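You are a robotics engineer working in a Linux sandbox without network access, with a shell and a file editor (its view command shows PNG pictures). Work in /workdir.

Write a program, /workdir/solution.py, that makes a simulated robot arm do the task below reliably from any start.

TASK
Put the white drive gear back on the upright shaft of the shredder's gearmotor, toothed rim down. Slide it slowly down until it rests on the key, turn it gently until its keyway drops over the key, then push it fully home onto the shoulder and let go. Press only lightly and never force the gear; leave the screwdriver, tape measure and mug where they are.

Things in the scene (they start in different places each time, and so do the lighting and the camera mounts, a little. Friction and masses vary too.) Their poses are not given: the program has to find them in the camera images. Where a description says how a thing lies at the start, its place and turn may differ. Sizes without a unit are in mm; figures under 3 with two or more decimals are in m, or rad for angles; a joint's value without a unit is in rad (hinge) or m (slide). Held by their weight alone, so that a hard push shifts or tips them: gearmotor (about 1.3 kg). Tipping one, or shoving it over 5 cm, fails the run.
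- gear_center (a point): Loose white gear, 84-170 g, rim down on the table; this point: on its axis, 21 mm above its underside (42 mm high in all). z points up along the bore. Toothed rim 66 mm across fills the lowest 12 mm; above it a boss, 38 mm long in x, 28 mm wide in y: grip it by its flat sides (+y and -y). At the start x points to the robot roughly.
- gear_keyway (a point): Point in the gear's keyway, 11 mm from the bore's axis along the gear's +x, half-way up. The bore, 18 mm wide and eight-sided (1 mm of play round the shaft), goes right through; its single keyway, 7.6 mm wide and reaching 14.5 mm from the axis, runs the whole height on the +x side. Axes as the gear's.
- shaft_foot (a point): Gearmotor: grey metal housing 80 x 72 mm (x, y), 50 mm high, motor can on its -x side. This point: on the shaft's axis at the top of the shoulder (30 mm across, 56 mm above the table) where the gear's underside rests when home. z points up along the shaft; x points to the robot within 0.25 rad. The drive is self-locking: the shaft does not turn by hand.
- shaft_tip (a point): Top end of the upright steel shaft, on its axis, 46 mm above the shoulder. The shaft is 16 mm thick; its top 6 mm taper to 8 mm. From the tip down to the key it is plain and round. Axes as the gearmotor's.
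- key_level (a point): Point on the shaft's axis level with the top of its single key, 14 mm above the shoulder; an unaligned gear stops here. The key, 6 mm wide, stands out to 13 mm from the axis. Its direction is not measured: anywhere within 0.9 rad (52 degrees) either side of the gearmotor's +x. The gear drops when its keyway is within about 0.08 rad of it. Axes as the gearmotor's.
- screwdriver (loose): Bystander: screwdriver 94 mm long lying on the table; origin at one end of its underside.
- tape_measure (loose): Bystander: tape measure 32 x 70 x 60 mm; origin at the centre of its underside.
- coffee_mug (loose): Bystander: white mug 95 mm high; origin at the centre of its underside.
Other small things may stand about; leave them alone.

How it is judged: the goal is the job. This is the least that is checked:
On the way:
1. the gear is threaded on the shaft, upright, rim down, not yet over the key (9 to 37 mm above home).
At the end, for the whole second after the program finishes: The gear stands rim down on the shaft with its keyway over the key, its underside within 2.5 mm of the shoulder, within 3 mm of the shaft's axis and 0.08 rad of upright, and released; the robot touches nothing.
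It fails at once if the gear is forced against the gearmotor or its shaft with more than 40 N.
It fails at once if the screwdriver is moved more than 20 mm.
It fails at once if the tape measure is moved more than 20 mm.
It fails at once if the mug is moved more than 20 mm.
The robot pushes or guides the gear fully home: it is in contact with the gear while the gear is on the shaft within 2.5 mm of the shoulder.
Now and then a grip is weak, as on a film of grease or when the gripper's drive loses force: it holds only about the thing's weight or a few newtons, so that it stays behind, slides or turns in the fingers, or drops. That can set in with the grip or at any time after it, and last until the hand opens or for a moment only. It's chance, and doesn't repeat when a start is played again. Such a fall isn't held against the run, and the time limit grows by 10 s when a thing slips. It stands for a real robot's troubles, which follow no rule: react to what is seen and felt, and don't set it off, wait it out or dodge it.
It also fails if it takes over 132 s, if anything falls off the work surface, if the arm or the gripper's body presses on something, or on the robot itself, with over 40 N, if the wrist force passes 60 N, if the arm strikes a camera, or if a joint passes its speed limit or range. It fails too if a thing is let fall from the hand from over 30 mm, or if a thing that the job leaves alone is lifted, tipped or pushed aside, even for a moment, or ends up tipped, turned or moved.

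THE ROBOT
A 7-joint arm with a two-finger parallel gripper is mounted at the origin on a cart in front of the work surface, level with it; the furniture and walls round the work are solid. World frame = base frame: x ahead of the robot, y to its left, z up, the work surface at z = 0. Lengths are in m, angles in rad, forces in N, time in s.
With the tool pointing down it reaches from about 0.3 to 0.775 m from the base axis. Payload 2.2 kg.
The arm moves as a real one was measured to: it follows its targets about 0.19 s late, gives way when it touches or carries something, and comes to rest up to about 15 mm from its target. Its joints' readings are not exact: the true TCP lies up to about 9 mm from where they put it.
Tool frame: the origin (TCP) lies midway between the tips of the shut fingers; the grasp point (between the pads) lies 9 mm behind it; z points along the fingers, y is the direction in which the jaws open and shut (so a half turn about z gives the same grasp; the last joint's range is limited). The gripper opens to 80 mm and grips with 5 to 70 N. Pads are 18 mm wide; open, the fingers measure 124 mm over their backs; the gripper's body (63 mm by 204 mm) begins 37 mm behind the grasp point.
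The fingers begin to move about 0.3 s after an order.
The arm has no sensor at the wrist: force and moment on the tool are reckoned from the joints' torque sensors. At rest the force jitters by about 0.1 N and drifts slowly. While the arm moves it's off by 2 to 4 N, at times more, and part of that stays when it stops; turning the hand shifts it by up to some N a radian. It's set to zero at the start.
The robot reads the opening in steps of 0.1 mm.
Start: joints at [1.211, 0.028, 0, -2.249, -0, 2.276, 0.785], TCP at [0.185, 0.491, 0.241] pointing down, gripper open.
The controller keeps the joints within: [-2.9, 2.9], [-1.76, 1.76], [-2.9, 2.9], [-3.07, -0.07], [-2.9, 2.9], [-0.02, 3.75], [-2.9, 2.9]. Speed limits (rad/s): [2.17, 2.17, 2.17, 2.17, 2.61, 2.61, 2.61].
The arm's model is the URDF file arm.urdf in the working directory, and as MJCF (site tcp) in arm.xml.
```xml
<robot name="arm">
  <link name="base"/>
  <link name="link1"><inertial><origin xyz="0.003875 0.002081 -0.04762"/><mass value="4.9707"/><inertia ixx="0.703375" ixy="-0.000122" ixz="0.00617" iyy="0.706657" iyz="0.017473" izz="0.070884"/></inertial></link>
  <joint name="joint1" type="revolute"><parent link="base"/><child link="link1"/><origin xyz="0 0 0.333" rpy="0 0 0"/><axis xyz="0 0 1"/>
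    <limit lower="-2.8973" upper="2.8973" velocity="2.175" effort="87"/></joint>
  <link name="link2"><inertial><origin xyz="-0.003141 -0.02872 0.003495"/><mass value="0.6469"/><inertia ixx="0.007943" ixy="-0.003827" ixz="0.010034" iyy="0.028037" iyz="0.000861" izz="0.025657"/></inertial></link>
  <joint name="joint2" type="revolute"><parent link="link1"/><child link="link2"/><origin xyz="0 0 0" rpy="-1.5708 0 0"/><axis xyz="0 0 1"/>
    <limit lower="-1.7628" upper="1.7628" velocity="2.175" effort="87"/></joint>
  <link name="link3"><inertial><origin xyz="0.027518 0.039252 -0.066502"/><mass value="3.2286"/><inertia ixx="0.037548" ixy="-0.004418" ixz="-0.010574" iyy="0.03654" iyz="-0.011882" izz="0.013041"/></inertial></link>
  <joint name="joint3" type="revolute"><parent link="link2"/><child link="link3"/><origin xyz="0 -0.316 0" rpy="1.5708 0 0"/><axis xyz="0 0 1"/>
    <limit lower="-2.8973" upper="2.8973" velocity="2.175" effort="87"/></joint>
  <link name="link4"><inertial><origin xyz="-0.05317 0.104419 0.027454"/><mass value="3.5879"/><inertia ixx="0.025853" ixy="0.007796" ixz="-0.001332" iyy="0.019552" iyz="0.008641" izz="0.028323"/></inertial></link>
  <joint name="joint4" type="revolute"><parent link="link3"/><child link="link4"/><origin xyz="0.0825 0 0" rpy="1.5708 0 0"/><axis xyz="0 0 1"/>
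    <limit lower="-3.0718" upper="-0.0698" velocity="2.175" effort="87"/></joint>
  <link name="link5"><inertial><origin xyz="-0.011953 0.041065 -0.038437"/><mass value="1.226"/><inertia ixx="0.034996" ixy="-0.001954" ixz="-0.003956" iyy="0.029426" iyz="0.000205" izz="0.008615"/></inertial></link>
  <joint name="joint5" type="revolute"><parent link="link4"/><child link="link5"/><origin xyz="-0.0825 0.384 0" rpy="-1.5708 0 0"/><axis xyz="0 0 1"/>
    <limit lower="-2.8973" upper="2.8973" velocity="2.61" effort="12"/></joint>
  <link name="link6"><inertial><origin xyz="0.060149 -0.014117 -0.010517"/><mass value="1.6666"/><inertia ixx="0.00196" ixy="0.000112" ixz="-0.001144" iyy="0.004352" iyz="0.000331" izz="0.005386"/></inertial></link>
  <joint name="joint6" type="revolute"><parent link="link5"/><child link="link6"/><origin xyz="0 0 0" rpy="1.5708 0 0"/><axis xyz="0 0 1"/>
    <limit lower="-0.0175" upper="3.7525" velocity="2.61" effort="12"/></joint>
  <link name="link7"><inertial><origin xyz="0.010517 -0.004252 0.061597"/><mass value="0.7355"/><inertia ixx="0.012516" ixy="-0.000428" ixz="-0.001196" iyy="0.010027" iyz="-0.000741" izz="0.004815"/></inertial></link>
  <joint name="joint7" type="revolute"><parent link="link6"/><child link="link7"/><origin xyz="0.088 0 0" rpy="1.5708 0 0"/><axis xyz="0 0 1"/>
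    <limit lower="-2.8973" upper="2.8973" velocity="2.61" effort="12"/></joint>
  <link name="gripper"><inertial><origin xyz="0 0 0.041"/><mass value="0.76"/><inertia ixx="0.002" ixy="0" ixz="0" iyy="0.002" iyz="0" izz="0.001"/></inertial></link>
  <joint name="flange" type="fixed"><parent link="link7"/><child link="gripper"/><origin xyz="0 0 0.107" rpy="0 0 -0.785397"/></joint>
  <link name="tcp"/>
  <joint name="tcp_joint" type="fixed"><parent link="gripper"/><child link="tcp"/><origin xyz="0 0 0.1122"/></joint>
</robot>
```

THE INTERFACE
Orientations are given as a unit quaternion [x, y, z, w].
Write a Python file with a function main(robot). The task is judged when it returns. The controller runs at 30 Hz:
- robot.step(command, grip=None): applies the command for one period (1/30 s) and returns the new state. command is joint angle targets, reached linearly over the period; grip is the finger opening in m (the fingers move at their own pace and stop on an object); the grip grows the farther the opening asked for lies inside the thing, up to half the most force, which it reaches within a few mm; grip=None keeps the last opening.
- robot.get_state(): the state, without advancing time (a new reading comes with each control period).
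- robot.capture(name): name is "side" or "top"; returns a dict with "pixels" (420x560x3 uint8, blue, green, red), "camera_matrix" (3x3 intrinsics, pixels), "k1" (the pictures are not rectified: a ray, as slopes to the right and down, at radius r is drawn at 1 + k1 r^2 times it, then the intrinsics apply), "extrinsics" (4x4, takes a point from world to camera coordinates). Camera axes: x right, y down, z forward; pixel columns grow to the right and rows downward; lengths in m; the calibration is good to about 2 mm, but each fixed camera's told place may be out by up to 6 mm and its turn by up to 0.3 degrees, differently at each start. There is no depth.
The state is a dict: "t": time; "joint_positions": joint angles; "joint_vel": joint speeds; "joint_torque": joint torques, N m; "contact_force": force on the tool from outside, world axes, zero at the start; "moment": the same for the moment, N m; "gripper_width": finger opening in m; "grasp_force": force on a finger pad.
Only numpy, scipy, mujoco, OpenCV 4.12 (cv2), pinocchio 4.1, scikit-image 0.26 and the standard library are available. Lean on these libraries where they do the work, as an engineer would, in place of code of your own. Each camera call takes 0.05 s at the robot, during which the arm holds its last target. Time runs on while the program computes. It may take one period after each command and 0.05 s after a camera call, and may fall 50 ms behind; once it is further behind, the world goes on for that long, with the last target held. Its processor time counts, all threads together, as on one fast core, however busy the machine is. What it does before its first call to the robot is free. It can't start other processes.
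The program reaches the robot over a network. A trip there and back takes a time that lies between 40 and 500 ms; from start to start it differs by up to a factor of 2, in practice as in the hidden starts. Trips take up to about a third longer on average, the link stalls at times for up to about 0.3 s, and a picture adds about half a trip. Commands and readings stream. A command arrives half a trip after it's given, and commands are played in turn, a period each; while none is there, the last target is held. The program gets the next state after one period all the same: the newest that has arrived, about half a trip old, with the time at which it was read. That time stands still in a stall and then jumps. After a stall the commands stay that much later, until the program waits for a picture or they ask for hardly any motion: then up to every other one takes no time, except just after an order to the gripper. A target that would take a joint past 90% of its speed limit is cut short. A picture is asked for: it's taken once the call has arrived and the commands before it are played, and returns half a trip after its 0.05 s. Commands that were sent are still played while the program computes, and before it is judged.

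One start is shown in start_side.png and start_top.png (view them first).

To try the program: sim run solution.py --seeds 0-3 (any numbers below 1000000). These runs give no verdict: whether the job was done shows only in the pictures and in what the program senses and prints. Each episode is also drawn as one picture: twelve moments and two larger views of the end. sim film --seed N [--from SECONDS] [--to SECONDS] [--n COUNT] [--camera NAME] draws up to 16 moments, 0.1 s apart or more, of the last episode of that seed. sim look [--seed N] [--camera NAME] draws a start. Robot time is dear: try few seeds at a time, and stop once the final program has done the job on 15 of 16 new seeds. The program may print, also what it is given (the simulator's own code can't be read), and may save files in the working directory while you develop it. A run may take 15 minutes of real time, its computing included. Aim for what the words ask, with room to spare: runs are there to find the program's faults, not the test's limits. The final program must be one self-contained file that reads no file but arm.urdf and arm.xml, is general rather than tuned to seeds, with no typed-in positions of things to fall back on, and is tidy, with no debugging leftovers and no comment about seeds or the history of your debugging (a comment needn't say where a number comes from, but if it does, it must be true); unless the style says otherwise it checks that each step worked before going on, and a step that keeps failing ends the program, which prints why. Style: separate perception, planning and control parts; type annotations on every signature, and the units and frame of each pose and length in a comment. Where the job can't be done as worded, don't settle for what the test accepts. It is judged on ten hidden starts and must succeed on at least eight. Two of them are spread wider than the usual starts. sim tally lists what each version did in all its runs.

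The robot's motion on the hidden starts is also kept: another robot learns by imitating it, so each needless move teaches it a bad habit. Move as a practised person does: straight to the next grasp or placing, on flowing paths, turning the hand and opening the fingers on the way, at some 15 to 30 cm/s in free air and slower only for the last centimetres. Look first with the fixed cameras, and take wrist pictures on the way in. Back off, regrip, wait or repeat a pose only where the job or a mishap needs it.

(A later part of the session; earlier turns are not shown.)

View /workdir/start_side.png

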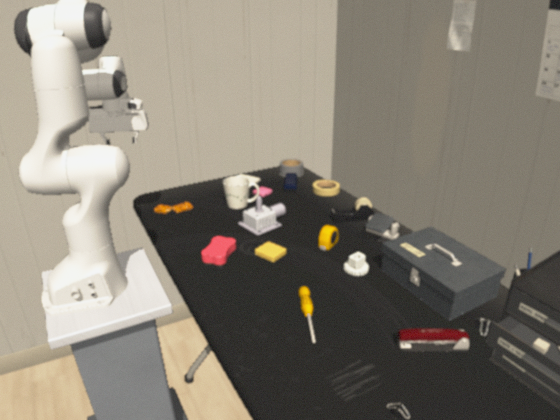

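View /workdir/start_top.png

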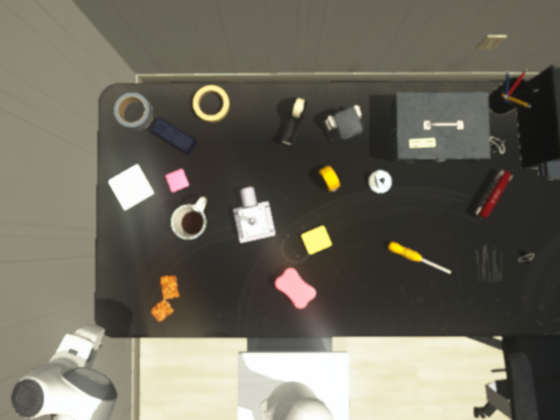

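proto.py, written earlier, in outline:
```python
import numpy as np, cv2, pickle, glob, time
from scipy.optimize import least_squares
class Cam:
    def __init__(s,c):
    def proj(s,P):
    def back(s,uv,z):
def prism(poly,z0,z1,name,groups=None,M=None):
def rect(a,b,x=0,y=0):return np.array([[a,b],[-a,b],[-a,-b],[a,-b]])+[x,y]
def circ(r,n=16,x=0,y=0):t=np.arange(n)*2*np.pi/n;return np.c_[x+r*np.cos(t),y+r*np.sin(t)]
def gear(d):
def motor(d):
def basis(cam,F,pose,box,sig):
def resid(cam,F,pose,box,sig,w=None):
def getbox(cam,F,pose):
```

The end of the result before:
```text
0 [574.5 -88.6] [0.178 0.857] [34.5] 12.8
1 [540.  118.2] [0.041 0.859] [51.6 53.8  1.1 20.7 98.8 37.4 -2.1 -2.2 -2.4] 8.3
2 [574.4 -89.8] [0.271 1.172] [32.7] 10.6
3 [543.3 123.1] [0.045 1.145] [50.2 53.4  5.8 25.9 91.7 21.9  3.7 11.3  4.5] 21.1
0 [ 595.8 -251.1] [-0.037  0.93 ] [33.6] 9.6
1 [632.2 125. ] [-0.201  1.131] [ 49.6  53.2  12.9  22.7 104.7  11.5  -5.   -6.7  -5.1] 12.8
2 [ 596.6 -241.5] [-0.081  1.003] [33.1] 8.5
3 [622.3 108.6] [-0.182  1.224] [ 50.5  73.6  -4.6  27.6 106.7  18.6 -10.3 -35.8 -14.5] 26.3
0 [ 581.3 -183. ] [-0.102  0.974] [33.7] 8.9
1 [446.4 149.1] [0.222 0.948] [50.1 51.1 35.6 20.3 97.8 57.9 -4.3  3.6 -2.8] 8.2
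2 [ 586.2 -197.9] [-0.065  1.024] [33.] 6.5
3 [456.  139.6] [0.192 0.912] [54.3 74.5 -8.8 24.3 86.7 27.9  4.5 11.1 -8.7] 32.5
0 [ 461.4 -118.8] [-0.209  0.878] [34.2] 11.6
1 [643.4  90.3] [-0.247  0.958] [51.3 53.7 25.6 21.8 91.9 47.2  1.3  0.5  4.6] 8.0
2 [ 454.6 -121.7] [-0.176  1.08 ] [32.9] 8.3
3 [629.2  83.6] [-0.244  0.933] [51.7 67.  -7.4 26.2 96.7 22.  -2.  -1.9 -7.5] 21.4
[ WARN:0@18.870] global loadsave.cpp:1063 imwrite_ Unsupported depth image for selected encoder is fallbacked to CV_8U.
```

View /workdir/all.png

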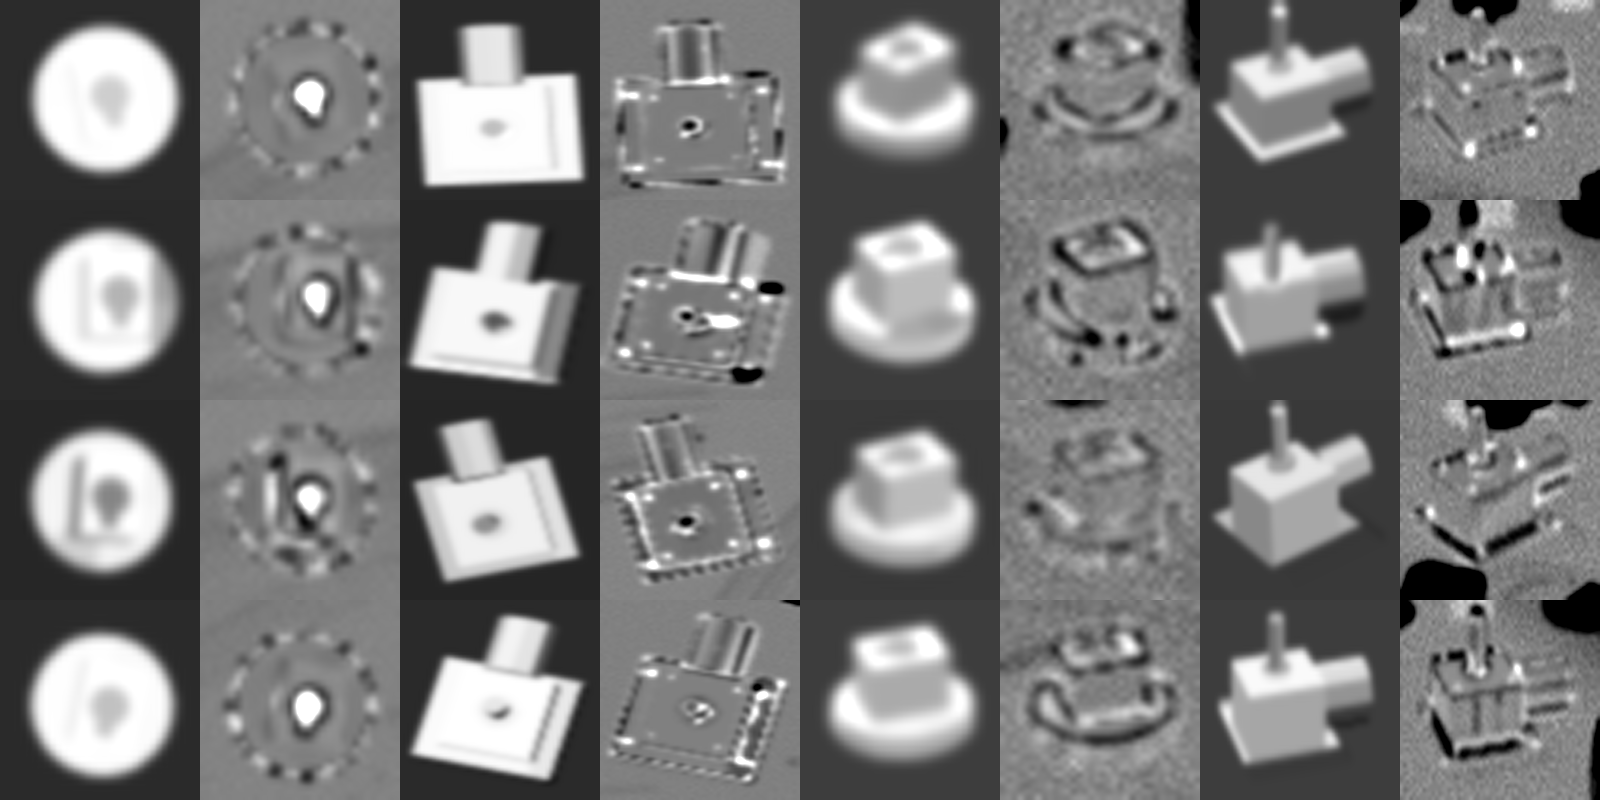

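```bash
cd /workdir; cat > proto2.py <<'E'
from proto import *
import proto,sys
GAM=float(sys.argv[1])
def resid(cam,F,pose,box,sig,w=None):
    B=basis(cam,F,pose,box,sig);I=cam.g[box[1]:box[3],box[0]:box[2]].ravel()
    if w is None:w=np.ones(len(I))
    L=(I/255)**GAM; w=w/np.maximum(I/255,.35)**(2*GAM-2)
    c=np.linalg.solve((B.T*w)@B+.02*np.eye(B.shape[1]),(B.T*w)@L+.02*.5);m=255*np.maximum(B@c,1e-4)**(1/GAM);return m-I,m
P=[[(318,198),(246,210),(304,243),(266,214)],[(373,190),(243,180),(342,276),(290,216)],[(350,190),(235,240),(328,253),(238,213)],[(334,245),(261,184),(276,259),(294,213)]]
Y=[.03,-.2,.22,-.24];rows=[]
def motor2(d):return motor([d[0],d[1],d[2],d[3],d[4],d[5],0,0,0])
for f,p,yw in zip(sorted(glob.glob('data/g*.pkl')),P,Y):
    d=pickle.load(open(f,'rb'));row=[]
    for i,uv in enumerate(p):
        cam=Cam(d[i//2][1]);isg=i%2==0
        c=cam.back(uv,.015 if isg else .03)
        mk=gear if isg else motor2
        d0=[.032] if isg else [.05,.052,.004,.02,.1,.026]
        p0=[c[0],c[1],np.pi+(0 if isg else yw),1.0,*d0]
        box=getbox(cam,mk(d0),[c[0],c[1],0,p0[2]])
        fn=lambda q,w:resid(cam,mk(d0),[q[0],q[1],0,q[2]],box,q[3],w)[0]
        p0[:4],w=gn(fn,p0[:4],np.array([.001,.001,.04 if isg else .02,.1]),12)
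        fn=lambda q,w:resid(cam,mk(q[4:]),[q[0],q[1],0,q[2]],box,q[3],w)[0]
        q,w=gn(fn,p0,np.array([.001,.001,.04 if isg else .02,.1]+[.0007]*len(d0)),8)
        r,m=resid(cam,mk(q[4:]),[q[0],q[1],0,q[2]],box,q[3],w)
        print(i,np.round(q[:2]*1e3,1),np.round([q[2]-np.pi,q[3]],3),np.round(q[4:]*1e3,1),np.round(np.log1p((r/15)**2).mean(),3))
        sh=(box[3]-box[1],box[2]-box[0])
        row+=[cv2.resize(a.reshape(sh),(200,200),interpolation=cv2.INTER_CUBIC) for a in (m,128+3*r)]
    rows.append(np.hstack(row))
cv2.imwrite(f'all{GAM}.png',np.clip(np.vstack(rows),0,255).astype(np.uint8))
E
export OMP_NUM_THREADS=1; for g in 1.0 1.6 2.2; do python proto2.py $g > o$g & done; wait; paste o1.0; echo; cat o1.6; echo; cat o2.2
```

View /workdir/all2.2.png

```text
0 [574.6 -88.7] [0.447 0.856] [34.4] 0.13
1 [542.  120.1] [0.042 0.862] [51.3 53.4  8.8 20.7 96.6 38.7] 0.156
2 [574.5 -89.8] [0.278 1.166] [32.7] 0.22
3 [539.9 112.4] [0.042 1.125] [49.7 53.9  5.6 23.7 95.6 24.4] 0.29
0 [ 595.7 -251. ] [-0.039  0.928] [33.7] 0.138
1 [638.7 130.6] [-0.204  1.112] [49.6 53.5 10.9 19.5 94.  45.6] 0.215
2 [ 596.6 -241.5] [-0.081  1.007] [33.1] 0.191
3 [637.6 143.1] [-0.198  1.043] [47.7 52.6 10.2 24.  98.  24. ] 0.381
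0 [ 581.4 -183. ] [-0.102  0.977] [33.7] 0.159
1 [449.2 148.1] [0.223 0.943] [51.2 53.   4.7 21.  97.  32. ] 0.186
2 [ 586.2 -197.9] [-0.063  1.023] [33.] 0.126
3 [453.  128.9] [0.218 1.047] [51.5 53.3  4.1 19.6 95.4 29.7] 0.601
0 [ 461.4 -118.7] [-0.031  0.881] [34.2] 0.127
1 [641.7  90.9] [-0.244  0.952] [50.3 54.5 13.2 20.5 93.5 43.4] 0.15
2 [ 454.6 -121.7] [-0.177  1.076] [32.9] 0.204
3 [631.1  85.4] [-0.251  1.039] [51.2 55.5  2.6 24.1 95.3 24.2] 0.35

0 [574.5 -88.6] [0.227 0.827] [33.8] 0.136
1 [541.5 120.4] [0.043 0.921] [50.1 51.3 17.4 19.9 97.4 29.8] 0.167
2 [574.1 -90.4] [0.263 1.063] [32.2] 0.209
3 [540.  112.1] [0.048 1.058] [48.3 52.7  5.8 23.2 95.3 23.8] 0.285
0 [ 595.6 -251.1] [-0.03   0.896] [32.9] 0.136
1 [638.8 130.9] [-0.206  1.084] [48.7 52.4  9.4 18.8 93.8 38.2] 0.235
2 [ 596.3 -241.9] [-0.085  0.929] [32.5] 0.169
3 [637.  141.9] [-0.197  1.046] [46.2 51.8 11.3 22.8 97.6 24.5] 0.373
0 [ 581.3 -183. ] [-0.095  0.946] [32.9] 0.152
1 [449.5 147.5] [0.224 0.901] [50.1 51.7 16.  20.1 96.  36.7] 0.188
2 [ 585.7 -198.5] [-0.073  0.969] [32.5] 0.12
3 [452.8 128.1] [0.22  0.995] [50.5 52.1  4.5 18.7 95.  30. ] 0.601
0 [ 461.4 -118.7] [-0.35   0.837] [33.5] 0.132
1 [641.9  91.8] [-0.248  0.83 ] [50.8 53.7  4.1 21.2 95.5 33.4] 0.18
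2 [ 453.9 -123.1] [-0.22   1.035] [32.6] 0.184
3 [630.5  84.3] [-0.251  0.98 ] [49.8 53.8  3.4 22.9 94.8 25.4] 0.344

0 [574.5 -88.7] [-0.016  0.784] [33.2] 0.153
1 [542.3 120.6] [0.041 0.829] [50.3 52.4  0.1 19.3 96.3 29.7] 0.167
2 [573.8 -90.9] [0.259 0.97 ] [31.8] 0.203
3 [539.8 111.8] [0.049 0.987] [48.  51.3  5.8 22.7 94.7 24.1] 0.291
0 [ 595.6 -251. ] [-0.029  0.856] [32.3] 0.134
1 [639.1 130.9] [-0.205  1.14 ] [47.2 51.  10.5 18.4 95.  28.7] 0.244
2 [ 596.  -242.2] [-0.078  0.838] [32.2] 0.17
3 [636.7 140.6] [-0.198  0.983] [45.8 47.7 11.6 21.  96.7 26.6] 0.378
0 [ 581.3 -182.9] [-0.091  0.936] [32.1] 0.145
1 [449.3 147.9] [0.224 0.858] [49.8 51.6  8.4 19.5 95.6 35.6] 0.193
2 [ 585.3 -198.9] [-0.078  0.872] [32.2] 0.13
3 [452.5 126.7] [0.219 0.938] [49.9 51.   5.3 18.2 94.3 30.6] 0.606
0 [ 461.4 -118.8] [-0.179  0.799] [32.8] 0.135
1 [642.1  90.9] [-0.246  0.88 ] [49.2 53.5  7.6 19.8 92.6 45.1] 0.162
2 [ 453.5 -123.8] [-0.23   0.976] [32.3] 0.174
3 [630.3  83.7] [-0.25   0.913] [48.9 52.3  3.7 21.6 94.4 26.5] 0.346
```

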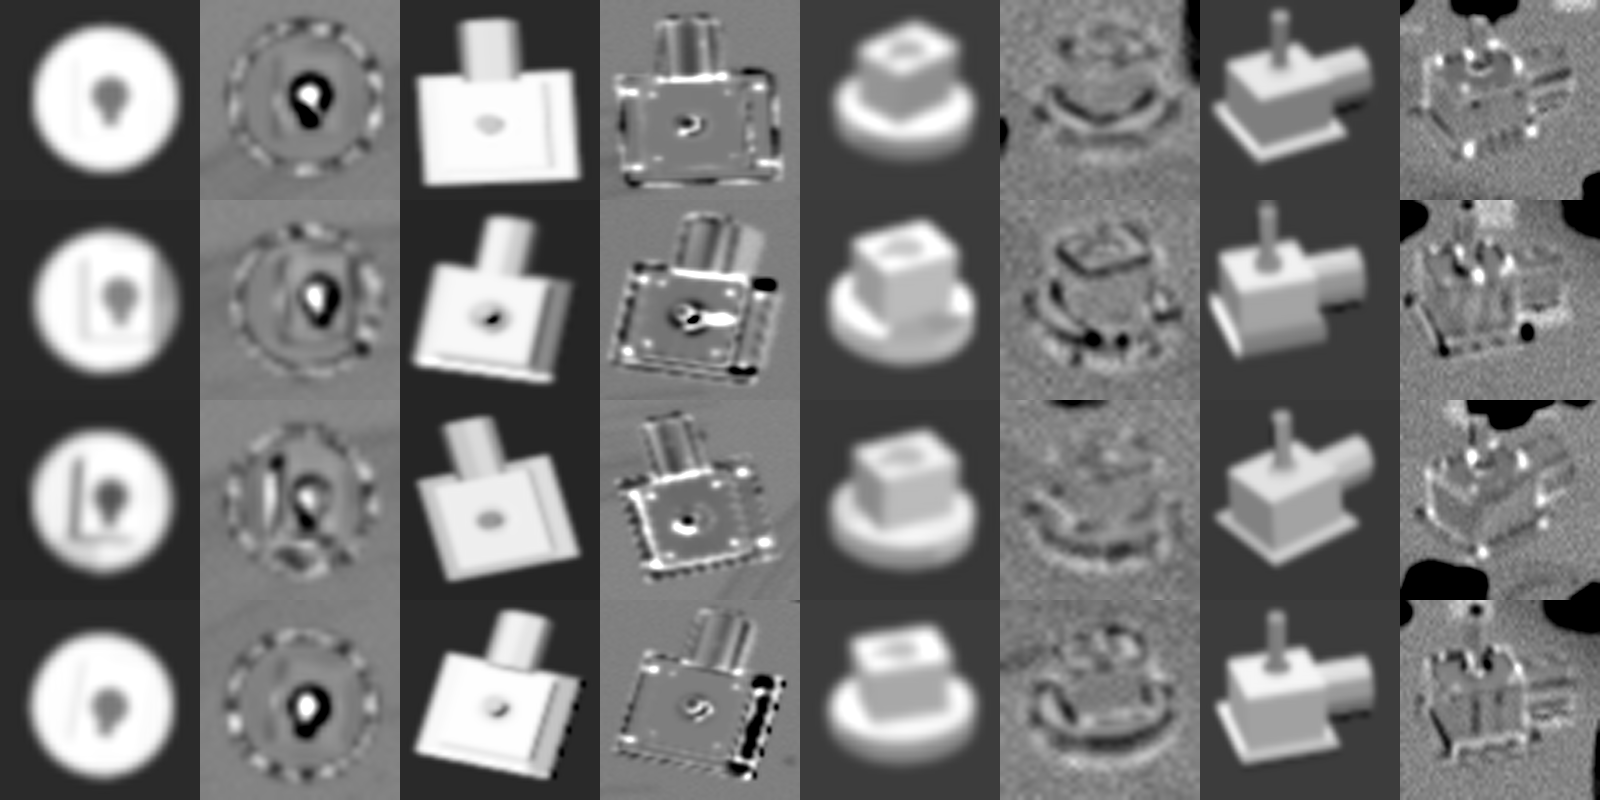

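```bash
cd /workdir; cat > exp1.py <<'E'
import numpy as np, mujoco, pickle
from scipy.spatial.transform import Rotation as Rot
m=mujoco.MjModel.from_xml_path('arm.xml');d=mujoco.MjData(m)
def fk(q):
    d.qpos[:]=q;mujoco.mj_kinematics(m,d);mujoco.mj_comPos(m,d);J=np.zeros((6,7));mujoco.mj_jacSite(m,d,J[:3],J[3:],0)
    return d.site_xpos[0].copy(),d.site_xmat[0].reshape(3,3).copy(),J
def RR(y):c,s=np.cos(y),np.sin(y);return np.array([[c,s,0],[s,-c,0],[0,0,-1]])
def ik(p,q):
    q=q.copy();k=[0,1,3,4,5,6]
    for _ in range(3):
        x,R,J=fk(q);e=np.r_[p[:3]-x,Rot.from_matrix(RR(p[3])@R.T).as_rotvec()];q[k]+=np.linalg.solve(J[:,k],e)
    return q
def pose(q):x,R,_=fk(q);return np.r_[x,np.arctan2(R[1,0],R[0,0])]
def main(robot):
    log=[];pics=[];s=robot.get_state();S=dict(q=s['joint_positions'].copy(),p=pose(s['joint_positions']),off=np.zeros(7),s=s)
    def step(p,tag,grip=None,ki=0):
        S['p']=p;S['q']=ik(p,S['q']);S['off']+=ki/30*(S['q']-S['s']['joint_positions'])
        S['s']=robot.step(S['q']+S['off'],grip);log.append(dict(S['s'],qd=S['q'].copy(),cmd=S['q']+S['off'],p=p,tag=tag))
    def move(p,T,tag,lin=False,grip=None):
        p0=S['p'];n=int(T*30)
        for i in range(1,n+1):
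            u=i/n;u=u if lin else u**3*(10-15*u+6*u*u);step(p0+(np.array(p)-p0)*u,tag,grip)
    def hold(T,tag,ki=0,grip=None):
        for i in range(int(T*30)):step(S['p'],tag,grip,ki)
    def pic(tag):
        for n in('side','top'):pics.append((tag,n,robot.capture(n),robot.get_state()))
    pic('start')
    G=np.array([.5744,-.0893,.1,.26]);M=np.array([.5415,.12,.15,.045])
    move(G+[0,0,.05,0],3,'go',grip=.06);hold(1.5,'h')
    for ax,a in enumerate([.015,.015,-.015,.2]):
        e=np.eye(4)[ax]*a
        move(S['p']+e,1.5,f'r{ax}',True);hold(.7,'h');move(S['p']-e,1.5,f'r{ax}',True);hold(.7,'h')
    move(G-[0,0,.035,0],1,'dn');hold(.6,'h');hold(2,'i',1.5);pic('pre')
    move(G-[0,0,.077,0],1,'dn');hold(.6,'h');hold(1.5,'i',1.5);pic('at')
    for w in np.linspace(.034,.022,13):hold(.3 if w<.034 else 1,'close',grip=w)
    pic('held')
    move(G+[0,0,.05,0],1.2,'up');hold(.6,'h');pic('up')
    for y in(.95,-.85):
        move(M+[0,0,-.012,y-.045],2,'tr');hold(.6,'h');hold(1.5,'i',1.5);pic(f'hover{y}')
    for i in range(240):
        step(S['p']-[0,0,.0003,0],'ins')
        if S['s']['contact_force'][2]>8:break
    hold(1,'h');pic('ins')
    for i in range(150):
        step(S['p']+[0,0,0,.01],'turn')
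        if abs(S['s']['moment'][2])>.5:break
    hold(1,'h');pic('turned')
    pickle.dump((log,pics),open('data/exp1.pkl','wb'))
E
sim run exp1.py --seeds 0 --film; cat > plot.py <<'E'
import numpy as np,cv2
def plot(t,rows,fn='plot.png',tags=None,W=1800,H=190):
    out=[]
    for name,Y in rows:
        Y=np.array(Y,float).reshape(len(t),-1);im=np.full((H,W,3),255,np.uint8);lo,hi=np.nanmin(Y),np.nanmax(Y)+1e-9
        X=(t-t[0])/(t[-1]-t[0])*(W-70)+65;f=lambda y:H-8-(y-lo)/(hi-lo)*(H-16)
        st=10**np.floor(np.log10((hi-lo)/2));st*=(2 if (hi-lo)/st>10 else 1)
        for v in np.arange(np.ceil(lo/st)*st,hi,st):cv2.line(im,(60,int(f(v))),(W,int(f(v))),(225,)*3);cv2.putText(im,f'{round(v,6):g}',(2,int(f(v))+4),0,.4,(0,0,0))
        for s in range(int(t[0])+1,int(t[-1])+1):
            x=int(np.interp(s,t,X));cv2.line(im,(x,0),(x,H),(235,)*3);cv2.putText(im,str(s),(x,H-2),0,.3,(0,0,0))
        if tags:
            for i in range(1,len(t)):
                if tags[i]!=tags[i-1]:cv2.line(im,(int(X[i]),0),(int(X[i]),H),(150,200,200));cv2.putText(im,tags[i],(int(X[i]),24),0,.35,(0,90,90))
        for k,c in zip(range(Y.shape[1]),[(0,0,255),(0,160,0),(255,0,0),(0,0,0),(200,0,200),(0,180,220),(200,200,0)]):cv2.polylines(im,[np.c_[X,f(Y[:,k])].astype(np.int32)],False,c,1,16)
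        cv2.putText(im,name,(70,12),0,.5,(0,0,0));im[-1]=0;out.append(im)
    cv2.imwrite(fn,np.vstack(out))
E
cat > a1.py <<'E'
from exp1 import *;from plot import *
log,pics=pickle.load(open('data/exp1.pkl','rb'))
A=lambda k:np.array([l[k] for l in log]);t=A('t');X=np.array([pose(q) for q in A('joint_positions')]);C=np.array([pose(q) for q in A('cmd')]);P=A('p')
plot(t,[('meas-des mm',np.clip((X-P)[:,:3]*1e3,-25,25)),('meas-cmd mm',np.clip((X-C)[:,:3]*1e3,-25,25)),('yaw err',np.clip((X-C)[:,3],-.3,.3)),('qerr',np.clip(A('joint_positions')-A('cmd'),-.04,.04)),('z',X[:,2]*1e3),('F',A('contact_force')),('M',A('moment')),('w,gf',np.c_[A('gripper_width')*1e3,A('grasp_force')])],tags=list(A('tag')))
r=[]
for tag,n,c,s in pics[2:]:
    from proto import Cam
    cam=Cam(c);u,v=cam.proj(pose(s['joint_positions'])[:3]).astype(int);h=40 if n=='side' else 60
    im=cv2.resize(c['pixels'][v-h:v+h,u-h:u+h],(440,440),interpolation=cv2.INTER_CUBIC);cv2.circle(im,(222,222),2,(0,0,255));cv2.putText(im,tag,(5,20),0,.6,(0,255,0));r.append(im)
cv2.imwrite('all.png',np.vstack([np.hstack(r[0:8:2]),np.hstack(r[8:16:2]),np.hstack(r[1:8:2]),np.hstack(r[9:16:2])]))
E
python a1.py
```

View /workdir/plot.png

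View /workdir/all.png

```text
seed 0: ran (72.35 s, 0.07 s of it while the program computed)
  peaks (forces smoothed over 0.04 s; joint_speed as a share of its limit): {'wrist_N': 1.23, 'joint_speed': 0.63}
seed 0 drawn, picture: /workdir/pics/film_5_0.png
1 run
```

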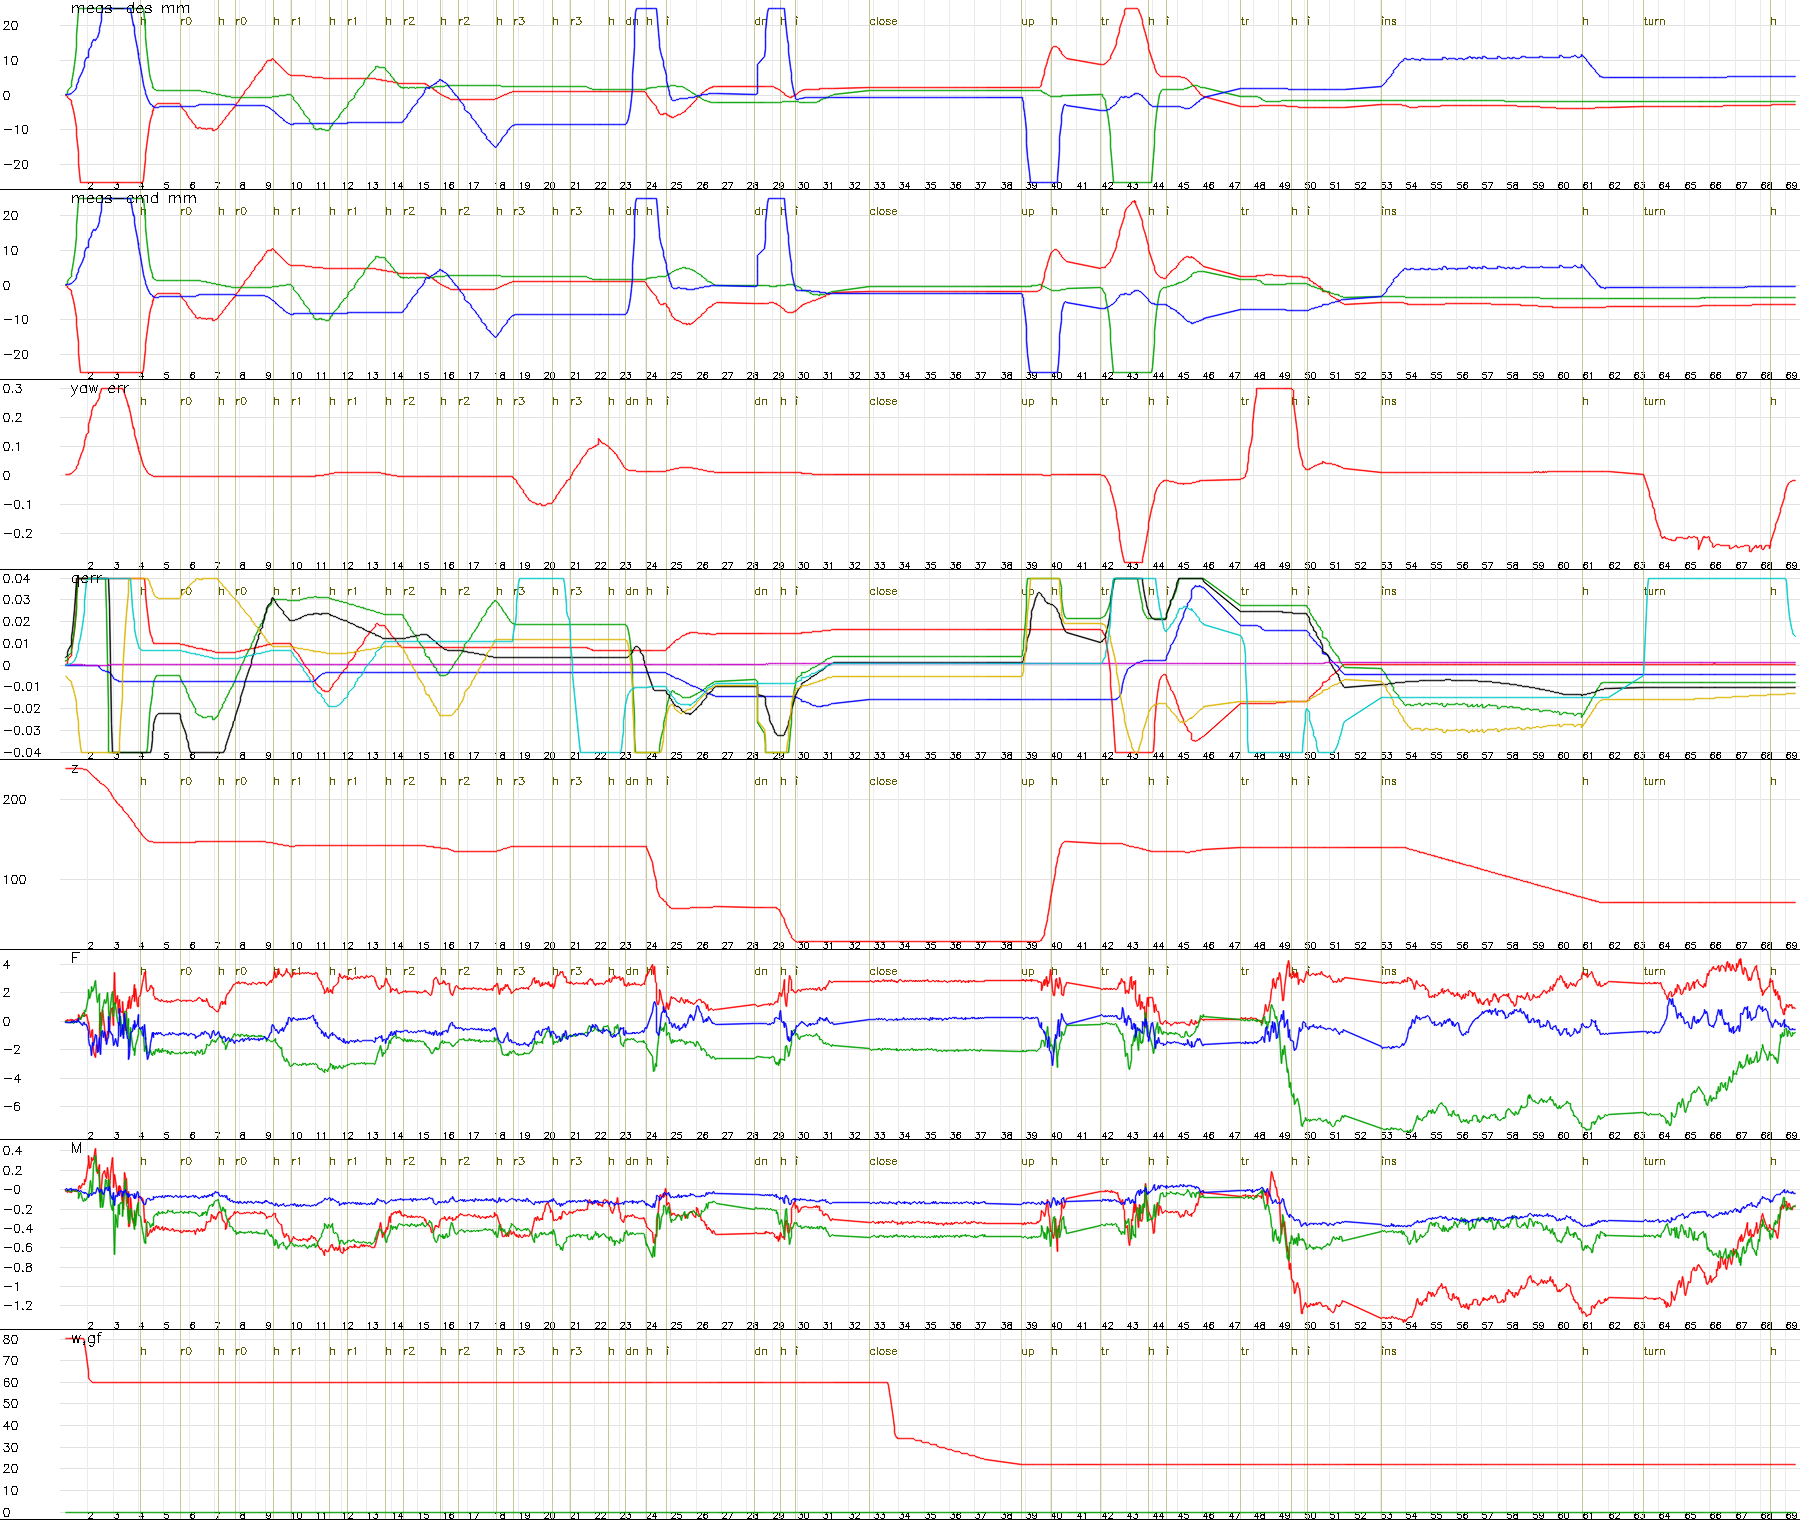

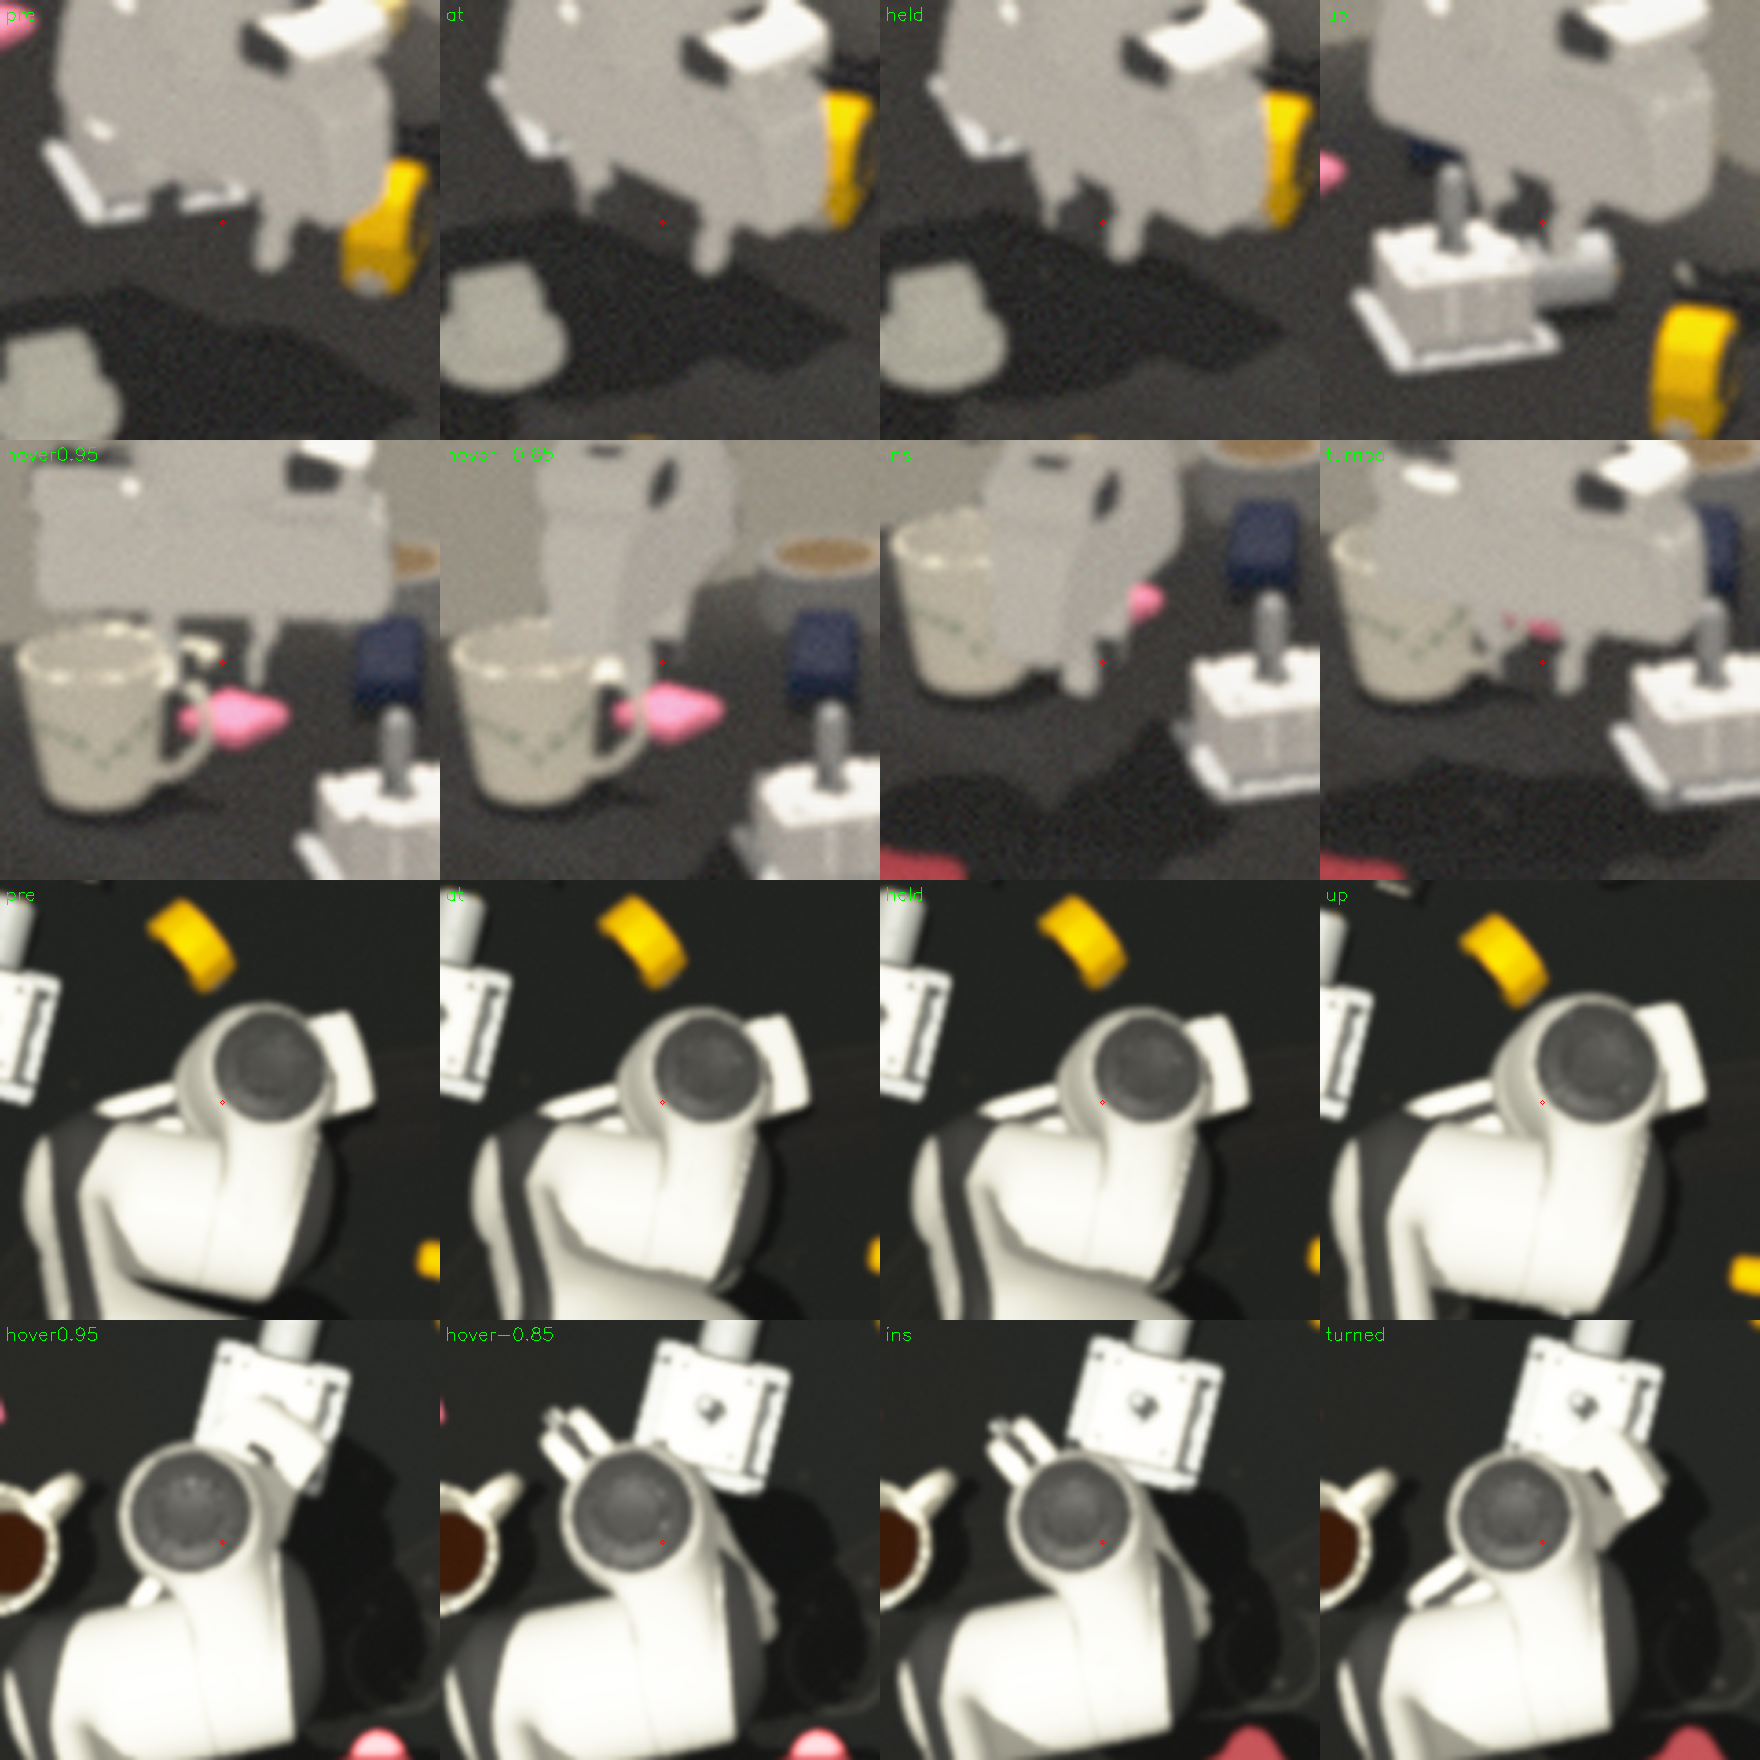

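```bash
cd /workdir; cat > a2.py <<'E'
from exp1 import *;from plot import *
np.set_printoptions(precision=3,suppress=True,linewidth=170)
log,pics=pickle.load(open('data/exp1.pkl','rb'))
A=lambda k:np.array([l[k] for l in log]);t=A('t');Q=A('joint_positions');V=A('joint_vel');C=A('cmd');T=A('joint_torque')
G=[]
for q in Q:
    d.qpos[:]=q;d.qvel[:]=0;mujoco.mj_forward(m,d);G.append(d.qfrc_bias.copy())
G=np.array(G)
print(np.round(np.diff(t)[:200]*30,2))
print(np.round(np.diff(t)[1200:1400]*30,2))
E=T-G
Fe=np.array([np.linalg.pinv(fk(q)[2].T)@(-(e-E[0])) for q,e in zip(Q,E)])
plot(t,[('tau-g 1-4',E[:,:4]),('tau-g 5-7',E[:,4:]),('tau7',E[:,6]),('q7',Q[:,6]),('Fe',Fe[:,:3]),('F',A('contact_force')),('Me',Fe[:,3:]),('M',A('moment'))],tags=list(A('tag')))
E
python a2.py
```

View /workdir/plot.png

```text
[1.   1.   0.5  1.   1.   2.75 0.75 1.   1.   1.25 1.   1.   0.5  0.75 1.   1.   0.5  1.   1.   1.75 1.   0.75 0.5  1.   1.   2.25 1.   0.   0.75 1.   1.   0.75 1.
 1.   2.   1.   1.5  1.   1.   1.   1.   0.75 0.   1.   1.   1.75 1.   1.   1.25 1.   0.75 0.75 1.   1.   1.75 1.   0.25 0.25 1.   1.   2.25 1.   0.5  0.5  1.   1.
 1.5  1.   1.25 1.   1.   1.   1.   1.   0.25 0.25 1.   1.   2.75 1.   0.   0.75 1.   1.   2.   1.   0.   0.5  1.   1.   2.5  1.5  1.   1.   0.25 0.25 1.   1.   2.5
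 1.   0.75 1.   1.   0.25 1.   1.   1.   1.5  1.   1.25 1.   1.   1.25 1.   0.75 0.5  1.   1.   1.25 1.   1.   0.75 1.   1.   1.5  1.   0.75 0.   1.   1.   1.   2.5
 1.   1.   1.   0.5  1.   1.   1.5  1.   1.   1.   1.   1.   0.5  1.   1.   1.25 1.   1.   1.   1.   1.   0.   1.   1.   1.   2.   1.25 1.   1.   0.75 1.   1.   1.
 1.   1.   1.25 1.   1.   1.   1.   1.   0.25 0.   1.   1.   2.25 1.   1.5  1.   1.   1.   1.   1.   0.75 1.   1.   0.5  1.   1.   1.   1.   1.   0.5  0.75 1.   1.
 2.   1.  ]
[ 1.    1.75  1.    0.75  0.    1.    1.    1.5   1.    1.    1.75  1.    1.    1.    1.    0.5   0.75  1.    1.    1.25  1.    1.25  1.    1.    1.25  1.    1.    0.
  0.    0.75  1.    1.    3.    0.75  1.    1.    0.5   1.    1.    1.75  1.    1.    0.    0.75  1.    1.    2.25  0.75  1.    1.    1.    1.    1.    1.5   1.    1.
  1.    1.    1.    0.25  0.5   1.    1.    0.75  1.    1.    1.5   1.    1.    1.    1.    1.75  1.    1.    1.25  0.    0.    0.    0.    4.5   1.25  1.    1.    0.
  0.    1.    1.    2.    1.    1.5   1.    1.    1.75  1.    0.5   0.5   1.    1.    1.5   1.    0.75 44.5   1.    1.    1.25  1.    1.    0.75  1.    1.    1.    1.
  1.    0.5   1.    1.    0.5   0.25  1.    1.    2.25  1.    0.75  1.    1.    1.75  1.    0.75  0.    1.    1.    2.25  1.    1.25  1.    1.    0.25  0.75  1.    1.
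  1.75  1.    1.    1.    1.    1.25  1.    1.    0.    0.5   1.    1.    2.5   1.    1.    1.    0.75  0.75  1.    1.    1.25  1.    1.    1.    1.    1.25  1.    1.
  0.5   1.    1.    1.5   1.    1.    0.25  0.    0.5   1.    1.    3.25  0.25  1.    1.    0.75  1.    1.    1.    1.    1.    2.    1.    0.75  0.5   1.    1.    1.5
  1.    1.25  1.    1.  ]
```

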